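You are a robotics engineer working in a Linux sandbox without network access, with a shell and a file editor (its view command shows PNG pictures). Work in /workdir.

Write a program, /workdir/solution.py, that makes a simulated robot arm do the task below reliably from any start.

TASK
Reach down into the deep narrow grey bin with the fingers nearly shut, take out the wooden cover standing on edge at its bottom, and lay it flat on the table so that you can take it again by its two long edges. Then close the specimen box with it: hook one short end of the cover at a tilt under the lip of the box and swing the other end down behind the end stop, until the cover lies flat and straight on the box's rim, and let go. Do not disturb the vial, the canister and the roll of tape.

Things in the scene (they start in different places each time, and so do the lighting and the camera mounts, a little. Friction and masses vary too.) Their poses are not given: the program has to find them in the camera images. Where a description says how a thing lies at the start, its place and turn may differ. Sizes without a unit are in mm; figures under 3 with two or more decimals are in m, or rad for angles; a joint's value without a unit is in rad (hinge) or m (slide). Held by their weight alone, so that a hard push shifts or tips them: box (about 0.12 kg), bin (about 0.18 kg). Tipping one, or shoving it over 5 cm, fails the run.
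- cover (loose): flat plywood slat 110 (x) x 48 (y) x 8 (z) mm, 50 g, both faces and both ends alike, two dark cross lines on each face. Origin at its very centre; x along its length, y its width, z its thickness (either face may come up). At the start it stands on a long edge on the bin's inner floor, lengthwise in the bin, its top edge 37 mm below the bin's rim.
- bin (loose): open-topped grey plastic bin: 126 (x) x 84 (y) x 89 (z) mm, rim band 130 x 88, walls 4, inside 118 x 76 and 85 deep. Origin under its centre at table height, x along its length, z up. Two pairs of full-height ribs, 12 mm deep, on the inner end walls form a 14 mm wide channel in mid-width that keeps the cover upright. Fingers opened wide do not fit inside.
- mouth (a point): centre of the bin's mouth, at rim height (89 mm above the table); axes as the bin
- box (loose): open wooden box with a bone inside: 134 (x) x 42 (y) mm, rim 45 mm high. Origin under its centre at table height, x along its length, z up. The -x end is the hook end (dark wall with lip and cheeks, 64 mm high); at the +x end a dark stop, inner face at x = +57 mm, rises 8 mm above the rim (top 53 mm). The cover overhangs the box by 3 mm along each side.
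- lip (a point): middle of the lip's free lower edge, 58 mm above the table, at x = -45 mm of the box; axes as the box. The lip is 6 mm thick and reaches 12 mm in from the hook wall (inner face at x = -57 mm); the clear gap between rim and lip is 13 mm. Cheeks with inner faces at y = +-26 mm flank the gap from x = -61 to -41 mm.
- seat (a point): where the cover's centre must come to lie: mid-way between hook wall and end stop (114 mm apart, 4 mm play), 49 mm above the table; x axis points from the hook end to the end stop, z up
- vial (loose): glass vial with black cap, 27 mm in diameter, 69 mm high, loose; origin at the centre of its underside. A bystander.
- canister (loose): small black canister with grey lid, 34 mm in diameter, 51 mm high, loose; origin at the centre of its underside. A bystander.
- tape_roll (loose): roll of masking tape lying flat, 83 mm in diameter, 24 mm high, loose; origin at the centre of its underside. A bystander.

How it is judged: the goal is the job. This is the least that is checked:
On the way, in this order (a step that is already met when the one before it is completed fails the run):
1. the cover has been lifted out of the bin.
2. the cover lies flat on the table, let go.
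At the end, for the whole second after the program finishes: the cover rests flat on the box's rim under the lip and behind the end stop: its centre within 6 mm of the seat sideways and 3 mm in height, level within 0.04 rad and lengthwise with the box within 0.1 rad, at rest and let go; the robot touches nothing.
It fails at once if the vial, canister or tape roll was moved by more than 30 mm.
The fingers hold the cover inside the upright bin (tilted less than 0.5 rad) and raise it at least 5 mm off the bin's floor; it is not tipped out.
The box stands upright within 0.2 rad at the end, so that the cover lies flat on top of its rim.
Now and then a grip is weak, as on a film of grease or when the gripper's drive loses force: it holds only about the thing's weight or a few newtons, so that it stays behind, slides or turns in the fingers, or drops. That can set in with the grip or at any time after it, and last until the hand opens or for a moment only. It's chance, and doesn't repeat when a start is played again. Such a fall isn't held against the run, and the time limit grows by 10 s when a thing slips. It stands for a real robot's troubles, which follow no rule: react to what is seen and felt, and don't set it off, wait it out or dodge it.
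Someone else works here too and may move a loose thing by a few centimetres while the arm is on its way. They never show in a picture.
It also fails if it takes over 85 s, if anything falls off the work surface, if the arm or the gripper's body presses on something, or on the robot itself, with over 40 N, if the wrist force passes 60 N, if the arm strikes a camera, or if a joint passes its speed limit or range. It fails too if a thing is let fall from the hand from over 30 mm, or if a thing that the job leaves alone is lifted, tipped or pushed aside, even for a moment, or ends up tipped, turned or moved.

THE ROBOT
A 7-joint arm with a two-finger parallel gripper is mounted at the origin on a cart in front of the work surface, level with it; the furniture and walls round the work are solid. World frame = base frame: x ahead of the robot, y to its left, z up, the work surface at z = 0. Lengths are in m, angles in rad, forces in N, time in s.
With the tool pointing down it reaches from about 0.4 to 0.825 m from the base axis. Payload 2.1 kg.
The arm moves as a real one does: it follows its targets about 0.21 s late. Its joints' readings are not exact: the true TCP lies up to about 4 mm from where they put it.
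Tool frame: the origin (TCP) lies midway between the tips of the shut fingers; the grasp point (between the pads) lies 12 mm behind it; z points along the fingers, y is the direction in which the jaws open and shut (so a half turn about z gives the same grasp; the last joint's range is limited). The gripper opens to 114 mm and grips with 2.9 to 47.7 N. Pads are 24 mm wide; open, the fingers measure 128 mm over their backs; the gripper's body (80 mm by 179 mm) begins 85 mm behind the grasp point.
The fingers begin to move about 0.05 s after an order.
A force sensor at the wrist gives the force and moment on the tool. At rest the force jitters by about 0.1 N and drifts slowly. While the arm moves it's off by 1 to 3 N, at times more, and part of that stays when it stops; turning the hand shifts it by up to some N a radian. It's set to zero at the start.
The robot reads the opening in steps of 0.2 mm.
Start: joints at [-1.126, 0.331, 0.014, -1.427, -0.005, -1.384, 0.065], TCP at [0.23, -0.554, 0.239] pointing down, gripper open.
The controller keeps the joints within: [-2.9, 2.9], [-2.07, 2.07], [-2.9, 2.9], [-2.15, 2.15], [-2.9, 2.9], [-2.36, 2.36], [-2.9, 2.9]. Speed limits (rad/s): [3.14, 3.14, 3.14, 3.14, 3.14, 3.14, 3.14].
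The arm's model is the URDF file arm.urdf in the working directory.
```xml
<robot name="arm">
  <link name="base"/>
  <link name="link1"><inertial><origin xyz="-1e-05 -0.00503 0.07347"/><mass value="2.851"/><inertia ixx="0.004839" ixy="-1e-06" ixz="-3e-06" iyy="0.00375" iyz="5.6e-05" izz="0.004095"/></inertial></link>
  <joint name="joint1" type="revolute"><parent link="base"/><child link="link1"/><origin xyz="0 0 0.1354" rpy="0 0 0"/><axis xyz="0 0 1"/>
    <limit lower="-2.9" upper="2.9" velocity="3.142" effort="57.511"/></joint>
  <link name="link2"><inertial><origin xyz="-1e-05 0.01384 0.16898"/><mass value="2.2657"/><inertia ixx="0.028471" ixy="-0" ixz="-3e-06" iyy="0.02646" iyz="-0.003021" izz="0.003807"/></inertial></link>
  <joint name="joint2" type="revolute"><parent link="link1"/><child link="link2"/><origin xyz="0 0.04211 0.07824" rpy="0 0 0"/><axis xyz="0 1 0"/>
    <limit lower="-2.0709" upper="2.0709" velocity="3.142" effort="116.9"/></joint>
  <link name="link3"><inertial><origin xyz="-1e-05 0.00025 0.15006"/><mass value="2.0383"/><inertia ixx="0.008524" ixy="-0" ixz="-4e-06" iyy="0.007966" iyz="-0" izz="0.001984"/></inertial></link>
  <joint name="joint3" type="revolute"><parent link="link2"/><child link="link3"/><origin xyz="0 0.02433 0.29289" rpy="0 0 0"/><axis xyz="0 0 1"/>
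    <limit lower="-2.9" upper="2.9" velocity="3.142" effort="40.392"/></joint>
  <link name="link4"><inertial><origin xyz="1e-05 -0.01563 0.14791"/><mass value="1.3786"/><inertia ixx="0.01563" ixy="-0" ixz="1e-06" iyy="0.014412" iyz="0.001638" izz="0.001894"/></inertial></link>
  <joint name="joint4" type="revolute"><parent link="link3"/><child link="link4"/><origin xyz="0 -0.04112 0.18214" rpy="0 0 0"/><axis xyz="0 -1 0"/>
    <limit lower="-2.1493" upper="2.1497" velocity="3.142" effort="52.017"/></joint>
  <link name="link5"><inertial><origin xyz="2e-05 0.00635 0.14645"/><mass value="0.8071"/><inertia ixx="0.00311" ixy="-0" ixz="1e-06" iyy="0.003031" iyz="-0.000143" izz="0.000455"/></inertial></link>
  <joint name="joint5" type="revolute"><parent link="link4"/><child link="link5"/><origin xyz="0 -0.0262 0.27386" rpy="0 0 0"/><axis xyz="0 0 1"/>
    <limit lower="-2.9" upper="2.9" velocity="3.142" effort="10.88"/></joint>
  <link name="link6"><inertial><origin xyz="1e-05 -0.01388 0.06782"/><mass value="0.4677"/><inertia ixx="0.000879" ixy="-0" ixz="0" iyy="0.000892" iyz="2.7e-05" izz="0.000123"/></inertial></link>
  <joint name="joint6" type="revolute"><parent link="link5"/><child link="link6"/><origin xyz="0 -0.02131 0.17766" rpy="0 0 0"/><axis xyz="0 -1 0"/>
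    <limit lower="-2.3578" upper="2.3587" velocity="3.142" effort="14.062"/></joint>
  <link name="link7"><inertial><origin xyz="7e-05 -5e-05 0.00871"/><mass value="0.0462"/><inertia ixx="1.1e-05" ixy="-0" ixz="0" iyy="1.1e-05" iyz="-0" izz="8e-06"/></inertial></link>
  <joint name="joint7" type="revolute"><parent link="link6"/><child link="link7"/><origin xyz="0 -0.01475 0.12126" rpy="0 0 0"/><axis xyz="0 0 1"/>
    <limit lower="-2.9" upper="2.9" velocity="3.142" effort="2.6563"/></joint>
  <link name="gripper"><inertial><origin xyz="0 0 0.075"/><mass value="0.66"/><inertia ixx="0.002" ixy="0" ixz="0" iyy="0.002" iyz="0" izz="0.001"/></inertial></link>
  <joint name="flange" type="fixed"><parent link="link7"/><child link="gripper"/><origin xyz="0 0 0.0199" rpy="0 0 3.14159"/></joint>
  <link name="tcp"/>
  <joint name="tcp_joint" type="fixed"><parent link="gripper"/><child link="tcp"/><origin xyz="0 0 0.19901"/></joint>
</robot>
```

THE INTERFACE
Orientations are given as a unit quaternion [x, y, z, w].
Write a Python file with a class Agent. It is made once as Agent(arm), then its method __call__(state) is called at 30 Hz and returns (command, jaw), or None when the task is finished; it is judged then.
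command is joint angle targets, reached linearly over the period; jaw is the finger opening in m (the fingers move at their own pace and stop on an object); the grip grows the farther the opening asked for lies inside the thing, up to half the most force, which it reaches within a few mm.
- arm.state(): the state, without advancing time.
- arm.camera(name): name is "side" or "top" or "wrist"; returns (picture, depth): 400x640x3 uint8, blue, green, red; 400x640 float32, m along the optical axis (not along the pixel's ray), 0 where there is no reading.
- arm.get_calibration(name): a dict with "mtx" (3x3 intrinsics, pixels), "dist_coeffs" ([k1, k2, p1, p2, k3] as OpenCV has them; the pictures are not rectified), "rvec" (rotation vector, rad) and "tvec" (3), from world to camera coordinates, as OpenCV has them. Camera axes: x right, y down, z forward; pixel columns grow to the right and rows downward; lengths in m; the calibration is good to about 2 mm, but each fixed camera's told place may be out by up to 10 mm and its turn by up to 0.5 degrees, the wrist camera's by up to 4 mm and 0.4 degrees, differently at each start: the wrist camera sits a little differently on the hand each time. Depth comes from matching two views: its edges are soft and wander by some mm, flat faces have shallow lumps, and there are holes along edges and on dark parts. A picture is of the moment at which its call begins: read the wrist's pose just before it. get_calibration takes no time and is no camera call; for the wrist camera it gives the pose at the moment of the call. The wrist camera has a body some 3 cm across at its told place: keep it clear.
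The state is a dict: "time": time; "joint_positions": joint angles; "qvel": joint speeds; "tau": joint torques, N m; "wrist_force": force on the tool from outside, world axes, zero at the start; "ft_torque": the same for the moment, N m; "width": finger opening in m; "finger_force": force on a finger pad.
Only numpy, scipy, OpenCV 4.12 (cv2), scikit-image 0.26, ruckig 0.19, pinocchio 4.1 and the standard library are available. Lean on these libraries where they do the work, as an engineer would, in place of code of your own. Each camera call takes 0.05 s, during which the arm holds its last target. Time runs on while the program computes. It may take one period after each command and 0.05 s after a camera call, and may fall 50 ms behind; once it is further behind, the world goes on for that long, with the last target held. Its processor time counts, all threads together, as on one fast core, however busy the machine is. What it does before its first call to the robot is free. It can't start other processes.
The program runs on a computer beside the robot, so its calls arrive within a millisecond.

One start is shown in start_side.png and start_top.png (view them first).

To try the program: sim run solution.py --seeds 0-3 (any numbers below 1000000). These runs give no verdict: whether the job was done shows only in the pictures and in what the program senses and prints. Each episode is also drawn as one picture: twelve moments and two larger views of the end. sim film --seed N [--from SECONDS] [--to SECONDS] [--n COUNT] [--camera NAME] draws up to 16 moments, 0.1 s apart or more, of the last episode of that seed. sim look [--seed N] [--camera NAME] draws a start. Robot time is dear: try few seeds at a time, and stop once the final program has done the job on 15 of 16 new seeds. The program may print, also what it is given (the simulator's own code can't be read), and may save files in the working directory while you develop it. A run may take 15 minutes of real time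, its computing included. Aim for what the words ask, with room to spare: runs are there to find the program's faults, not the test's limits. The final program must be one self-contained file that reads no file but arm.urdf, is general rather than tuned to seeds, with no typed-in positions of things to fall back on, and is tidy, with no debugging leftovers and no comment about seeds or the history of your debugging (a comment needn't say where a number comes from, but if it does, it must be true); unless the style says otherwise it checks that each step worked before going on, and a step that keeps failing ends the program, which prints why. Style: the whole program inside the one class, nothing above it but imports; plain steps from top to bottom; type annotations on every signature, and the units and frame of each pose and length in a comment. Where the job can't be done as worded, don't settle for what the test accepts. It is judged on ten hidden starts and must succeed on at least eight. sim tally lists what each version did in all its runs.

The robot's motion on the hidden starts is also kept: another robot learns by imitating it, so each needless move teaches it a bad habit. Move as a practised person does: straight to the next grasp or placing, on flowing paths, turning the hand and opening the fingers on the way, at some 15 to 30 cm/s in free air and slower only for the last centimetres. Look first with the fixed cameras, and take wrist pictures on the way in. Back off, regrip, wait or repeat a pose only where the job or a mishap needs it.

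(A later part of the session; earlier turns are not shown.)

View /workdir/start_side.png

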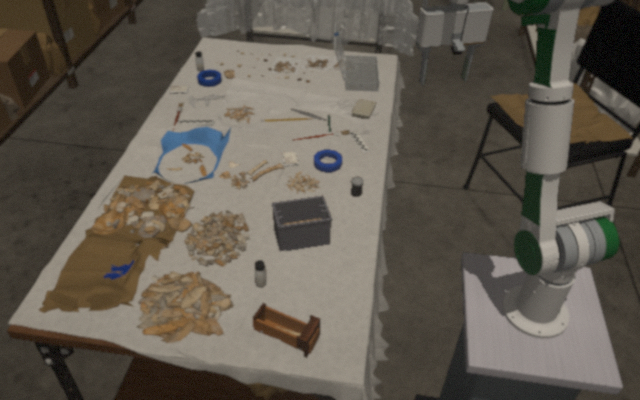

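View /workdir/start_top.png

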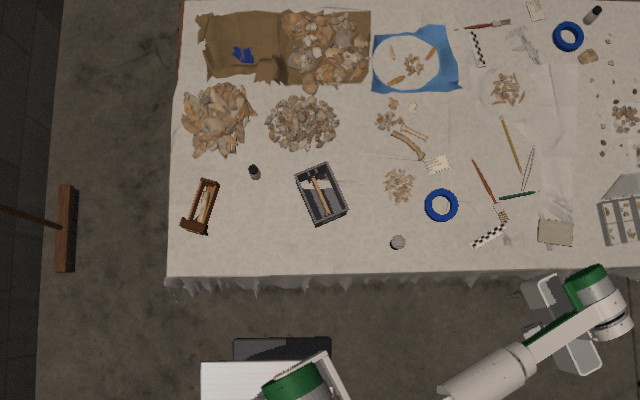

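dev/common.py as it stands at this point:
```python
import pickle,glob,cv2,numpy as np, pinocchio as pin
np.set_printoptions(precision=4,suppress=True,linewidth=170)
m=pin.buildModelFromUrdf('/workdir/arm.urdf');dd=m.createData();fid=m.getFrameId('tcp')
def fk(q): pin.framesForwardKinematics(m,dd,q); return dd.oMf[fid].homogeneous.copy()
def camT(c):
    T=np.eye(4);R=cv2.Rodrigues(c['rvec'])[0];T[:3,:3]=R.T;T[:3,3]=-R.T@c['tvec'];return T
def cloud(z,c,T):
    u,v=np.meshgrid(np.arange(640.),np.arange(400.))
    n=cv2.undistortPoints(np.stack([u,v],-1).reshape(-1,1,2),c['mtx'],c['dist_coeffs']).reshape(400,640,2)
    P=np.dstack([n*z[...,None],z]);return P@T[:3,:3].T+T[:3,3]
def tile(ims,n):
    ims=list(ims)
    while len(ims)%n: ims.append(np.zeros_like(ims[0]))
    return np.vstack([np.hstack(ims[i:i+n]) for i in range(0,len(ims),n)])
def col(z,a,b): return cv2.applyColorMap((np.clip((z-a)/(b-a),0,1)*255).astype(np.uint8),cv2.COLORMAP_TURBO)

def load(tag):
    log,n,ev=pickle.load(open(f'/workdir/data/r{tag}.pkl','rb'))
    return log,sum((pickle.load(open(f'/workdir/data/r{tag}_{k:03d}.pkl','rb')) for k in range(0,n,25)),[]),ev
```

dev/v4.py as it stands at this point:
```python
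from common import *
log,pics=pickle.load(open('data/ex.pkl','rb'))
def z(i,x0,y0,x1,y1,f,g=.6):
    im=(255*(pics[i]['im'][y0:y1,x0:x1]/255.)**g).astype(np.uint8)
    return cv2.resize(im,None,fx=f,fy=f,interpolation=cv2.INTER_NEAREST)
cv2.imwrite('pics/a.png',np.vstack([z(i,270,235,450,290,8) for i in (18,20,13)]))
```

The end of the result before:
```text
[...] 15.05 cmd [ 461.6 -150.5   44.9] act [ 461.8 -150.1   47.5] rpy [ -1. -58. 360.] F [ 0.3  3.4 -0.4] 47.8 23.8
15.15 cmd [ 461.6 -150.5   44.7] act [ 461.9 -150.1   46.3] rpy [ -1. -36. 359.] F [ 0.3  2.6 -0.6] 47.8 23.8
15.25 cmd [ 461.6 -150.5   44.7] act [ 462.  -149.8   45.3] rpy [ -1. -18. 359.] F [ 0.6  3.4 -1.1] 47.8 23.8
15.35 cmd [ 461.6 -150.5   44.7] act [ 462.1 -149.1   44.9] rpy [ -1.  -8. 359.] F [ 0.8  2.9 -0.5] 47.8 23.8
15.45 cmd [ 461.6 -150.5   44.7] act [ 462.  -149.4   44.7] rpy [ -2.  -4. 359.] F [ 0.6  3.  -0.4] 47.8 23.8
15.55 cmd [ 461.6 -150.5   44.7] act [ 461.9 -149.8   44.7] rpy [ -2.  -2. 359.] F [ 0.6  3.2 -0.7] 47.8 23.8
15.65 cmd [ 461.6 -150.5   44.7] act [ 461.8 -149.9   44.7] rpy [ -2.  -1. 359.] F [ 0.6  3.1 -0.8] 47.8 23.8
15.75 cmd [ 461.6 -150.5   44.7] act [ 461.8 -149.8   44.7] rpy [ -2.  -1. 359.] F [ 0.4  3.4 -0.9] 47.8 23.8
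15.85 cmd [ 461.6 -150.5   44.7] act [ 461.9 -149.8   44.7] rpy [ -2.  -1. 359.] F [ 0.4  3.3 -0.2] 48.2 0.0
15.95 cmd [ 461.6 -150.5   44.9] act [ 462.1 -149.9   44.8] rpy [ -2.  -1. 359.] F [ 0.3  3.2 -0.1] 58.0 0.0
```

```bash
cd /workdir; cat > dev/ident.py <<'E'
from common import *
import sys
from scipy.signal import lfilter
from scipy.optimize import least_squares
dt=1/300
def series(log):
    t=np.array([s['time'] for s,q,j in log]);Q=np.array([s['joint_positions'] for s,q,j in log]);C=np.array([q for s,q,j in log])
    kt=[0];kc=[Q[0]]
    for i in range(len(t)-1):
        kt+=[t[i+1]-1/30+1e-6,t[i+1]];kc+=[kc[-1],C[i]]
    T=np.arange(0,t[-1],dt);kc=np.array(kc);U=np.array([np.interp(T,kt,kc[:,j]) for j in range(7)]).T
    return t,Q,T,U,np.array([s['tau'] for s,q,j in log])
def ref(T,u,p):
    x=np.interp(T-p[0],T,u)-u[0]
    for tau in p[1:3]:
        a=np.exp(-dt/max(tau,1e-4));x=lfilter([1-a],[1,-a],x)
    return x+u[0]
if __name__=='__main__':
  S=[series(load(t)[0]) for t in sys.argv[1:]]
  for j in range(7):
    f=lambda p:np.concatenate([np.interp(t,T,ref(T,U[:,j],p))-Q[:,j] for t,Q,T,U,_ in S])*1000
    o=least_squares(f,[.1,.08,.03],loss='soft_l1',diff_step=1e-2);print(j,o.x,o.fun.std())
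    if j==6:P=o.x
  t,Q,T,U,tau=S[0];W=1900;im=np.full((7*260,W,3),255,np.uint8)
  for j in range(7):
    r=ref(T,U[:,j],P);e=Q[:,j]-np.interp(t,T,r);v=np.interp(t,T,np.gradient(r,dt))
    g=np.array([pin.computeGeneralizedGravity(m,dd,q)[j] for q in Q])
    for y,c in((0*e,(200,200,200)),(e*1e4,(0,0,255)),(np.tanh(v/.1)*100,(255,0,0)),((tau[:,j]-g)*10,(0,160,0))):
        cv2.polylines(im,[np.int32(np.c_[t/t[-1]*W,j*260+130-y])],False,c,1,cv2.LINE_AA)
  for k in range(int(t[-1])): cv2.putText(im,str(k),(int(k/t[-1]*W),15),0,.5,0)
  cv2.imwrite('pics/a.png',im)
E
python3 dev/ident.py 12377 33801 85368
```

View /workdir/pics/a.png

```text
0 [0.0658 0.0956 0.0457] 1.4039976853437572
1 [0.0761 0.1105 0.0275] 1.3060178958389423
2 [0.1525 0.0795 0.018 ] 2.0568787291778228
3 [0.0412 0.0853 0.0854] 1.5489733733108635
4 [0.0402 0.1421 0.0305] 1.321588548988429
5 [0.0261 0.1038 0.0782] 1.771529403968791
6 [0.0355 0.0839 0.0839] 1.4402443396387918
```

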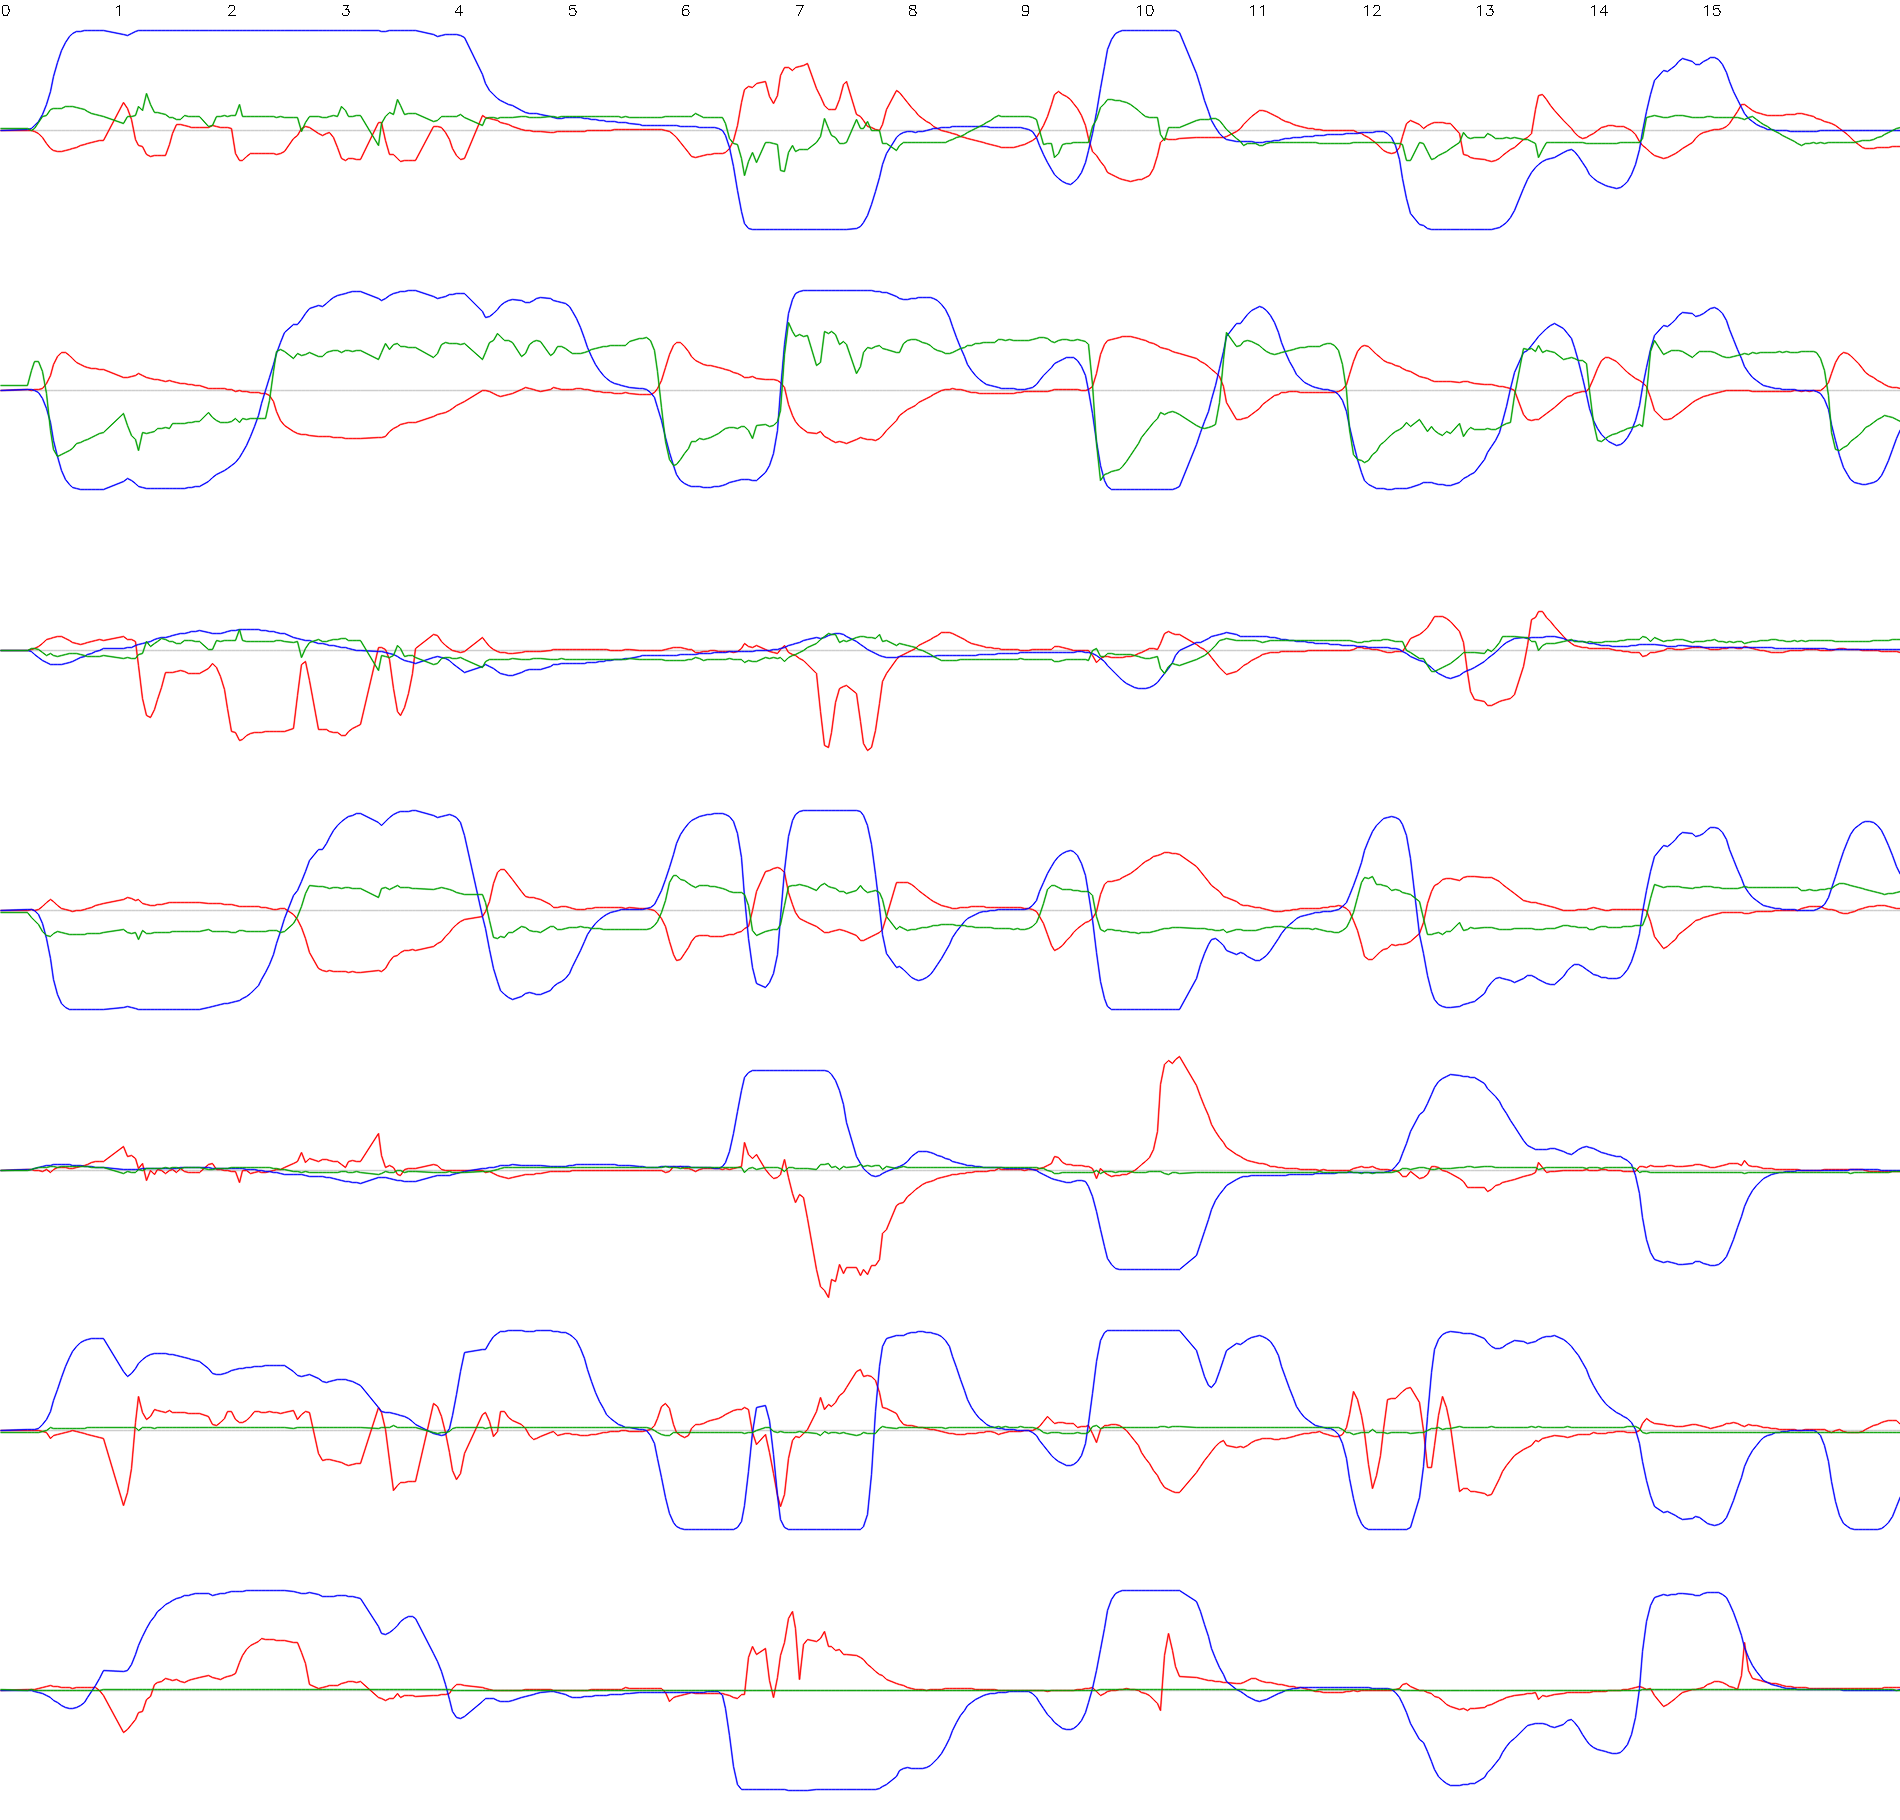

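```bash
cd /workdir; cat > dev/fric.py <<'E'
from ident import *
S=[series(load(t)[0]) for t in ['12377','33801','85368']]
P=[.0355,.084,.084]
def plant(r,k,ti,vm):
    q=r[0];I=0;out=np.empty(len(r));v=np.abs(np.gradient(r,dt))
    for i,x in enumerate(r):
        u=x-q+I
        if abs(u)>k: q+=(u-np.sign(u)*k)*min(1,dt/.02)
        I+=(x-q+(0 if abs(u)<=k else -0*k))*dt/ti/(1+(v[i]/vm)**2);out[i]=q
    return out
def sim(T,u,k,ti,vm=9): return plant(ref(T,u,[P[0]-.02,*P[1:]]),k,ti,vm)
def plant2(r,k,ti):
    q=r[0];I=0;out=np.empty(len(r))
    for i,x in enumerate(r):
        u=x-q+I
        if abs(u)>k: q+=(u-np.sign(u)*k)
        I+=(x-q)*dt/ti;out[i]=q
    return out
par={}
for j in (0,1,2,3,5):
    best=[]
    for k in (.0005,.001,.0015,.002,.0025,.003,.004):
        for ti in (.2,.3,.45,.7):
            e=[]
            for t,Q,T,U,_ in S:
                r=ref(T,U[:,j],P);slow=(t>t[-1]-2.6)|((t>4.2)&(t<6.3)&(t[-1]>16.4))|((t>10.7)&(t<12.2)&(t[-1]>16.4))
                e.append((np.interp(t,T,plant2(r,k,ti))-Q[:,j])[slow])
            best.append((np.abs(np.concatenate(e)).mean()*1000,k,ti))
    par[j]=min(best)[1:];print(j,min(best),max(best)[0],best[0][0])
# feed-forward test
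def ff(C,k,gain,tau,lead):
    d=0;lp=0;out=C.copy()
    for i in range(1,len(C)):
        d=np.clip(d+gain*(C[i]-C[i-1]),-k,k);out[i]+=d-lp;lp+=(d-lp)/30/tau
    return out
log=load('12377')[0];t,Q,T,U,_=S[0];C=np.array([q for s,q,j in log])
def run(f,gain,tau):
    C2=C.copy()
    for j in (0,1,3): C2[:,j]=ff(C[:,j],par[j][0]*f,gain,tau,0)
    U2=series([(s,c,0) for (s,q,w),c in zip(log,C2)])[3]
    R=np.array([ref(T,U[:,j],P) for j in range(7)]).T;A=R.copy()
    for j in (0,1,3): A[:,j]=plant2(ref(T,U2[:,j],P),*par[j])
    o=[]
    for a,b in((5.6,6.4),(11.7,12.3),(13.8,15.8),(10.8,11.6)):
        E=np.array([(fk(A[i])-fk(R[i]))[:3,3] for i in range(int(a/dt),int(b/dt),5)])*1000;o.append((abs(E).max(0)).round(1))
    return o
print(run(0,1,.3))
for f in (.8,1,1.3):
  for gain in (1,3,10):
    for tau in (.2,.3): print(f,gain,tau,*run(f,gain,tau))
E
python3 dev/fric.py
```

```text
0 (np.float64(0.9465440939815483), 0.002, 0.2) 2.0261850208501326 1.0259194258140378
1 (np.float64(0.3482259913107642), 0.003, 0.2) 1.6871569734953282 1.0486916075590518
2 (np.float64(0.15331548066787612), 0.002, 0.2) 1.5799795397326715 0.3356478821834536
3 (np.float64(0.27694036264938393), 0.004, 0.2) 1.5429549074009221 0.6838209196450582
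5 (np.float64(0.44143039806999657), 0.0005, 0.7) 1.6307390353474427 0.4968968464846938
[array([3.9, 1.8, 4.2]), array([4.4, 0.3, 3.5]), array([3.6, 1. , 2.2]), array([0.9, 1.4, 2.5])]
0.8 1 0.2 [2.4 1.1 2.4] [2.6 0.2 2. ] [1.8 0.6 1.3] [0.5 0.7 1.5]
0.8 1 0.3 [2.1 0.9 2.4] [2.5 0.2 1.9] [1.8 0.5 1.3] [0.4 0.5 1.5]
0.8 3 0.2 [2.1 0.9 2. ] [2.2 0.1 1.9] [1.8 0.7 1.1] [0.4 0.9 1.3]
0.8 3 0.3 [1.7 0.8 1.9] [2.1 0.1 1.7] [1.4 0.6 1.2] [0.4 0.9 1.3]
0.8 10 0.2 [2.7 1.2 2. ] [2.6 0.1 2.8] [1.9 0.7 1.2] [0.4 1.  1.2]
0.8 10 0.3 [1.5 0.7 1.4] [1.9 0.1 2.1] [1.4 0.7 1.2] [0.3 0.9 1.2]
1 1 0.2 [2.1 1.  2.2] [2.5 0.2 1.9] [1.7 0.5 1.1] [0.4 0.4 1.3]
1 1 0.3 [2.1 0.9 2.2] [2.3 0.2 1.8] [1.4 0.5 1.3] [0.4 0.4 1.2]
1 3 0.2 [1.6 0.7 1.8] [2.  0.1 1.6] [1.5 0.5 0.9] [0.4 1.  1.1]
1 3 0.3 [1.4 0.6 1.7] [1.6 0.1 1.4] [1.1 0.4 1.1] [0.3 1.  0.9]
1 10 0.2 [1.8 0.8 1.4] [2.  0.1 2.2] [1.3 0.8 0.9] [0.3 1.1 1. ]
1 10 0.3 [0.7 0.3 1. ] [1.5 0.1 1.4] [1.2 0.9 0.9] [0.3 1.2 0.8]
1.3 1 0.2 [1.9 0.9 2. ] [2.2 0.1 1.6] [1.2 0.5 0.9] [0.3 0.4 1.1]
1.3 1 0.3 [2.1 0.9 2.5] [2.4 0.2 2.3] [2.  0.5 1.4] [0.6 0.7 1.4]
1.3 3 0.2 [1.2 0.5 1.4] [1.5 0.1 1.3] [0.9 0.4 0.6] [0.3 1.2 0.8]
1.3 3 0.3 [1.7 0.8 2.2] [2.2 0.1 2. ] [1.7 0.4 1. ] [0.5 1.2 1.2]
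1.3 10 0.2 [0.9 0.4 0.7] [1.4 0.1 1.5] [1.3 0.9 0.7] [0.3 1.4 0.7]
1.3 10 0.3 [1.2 0.5 1.8] [2.  0.1 1.5] [1.6 0.9 0.9] [0.5 1.7 1.1]
```

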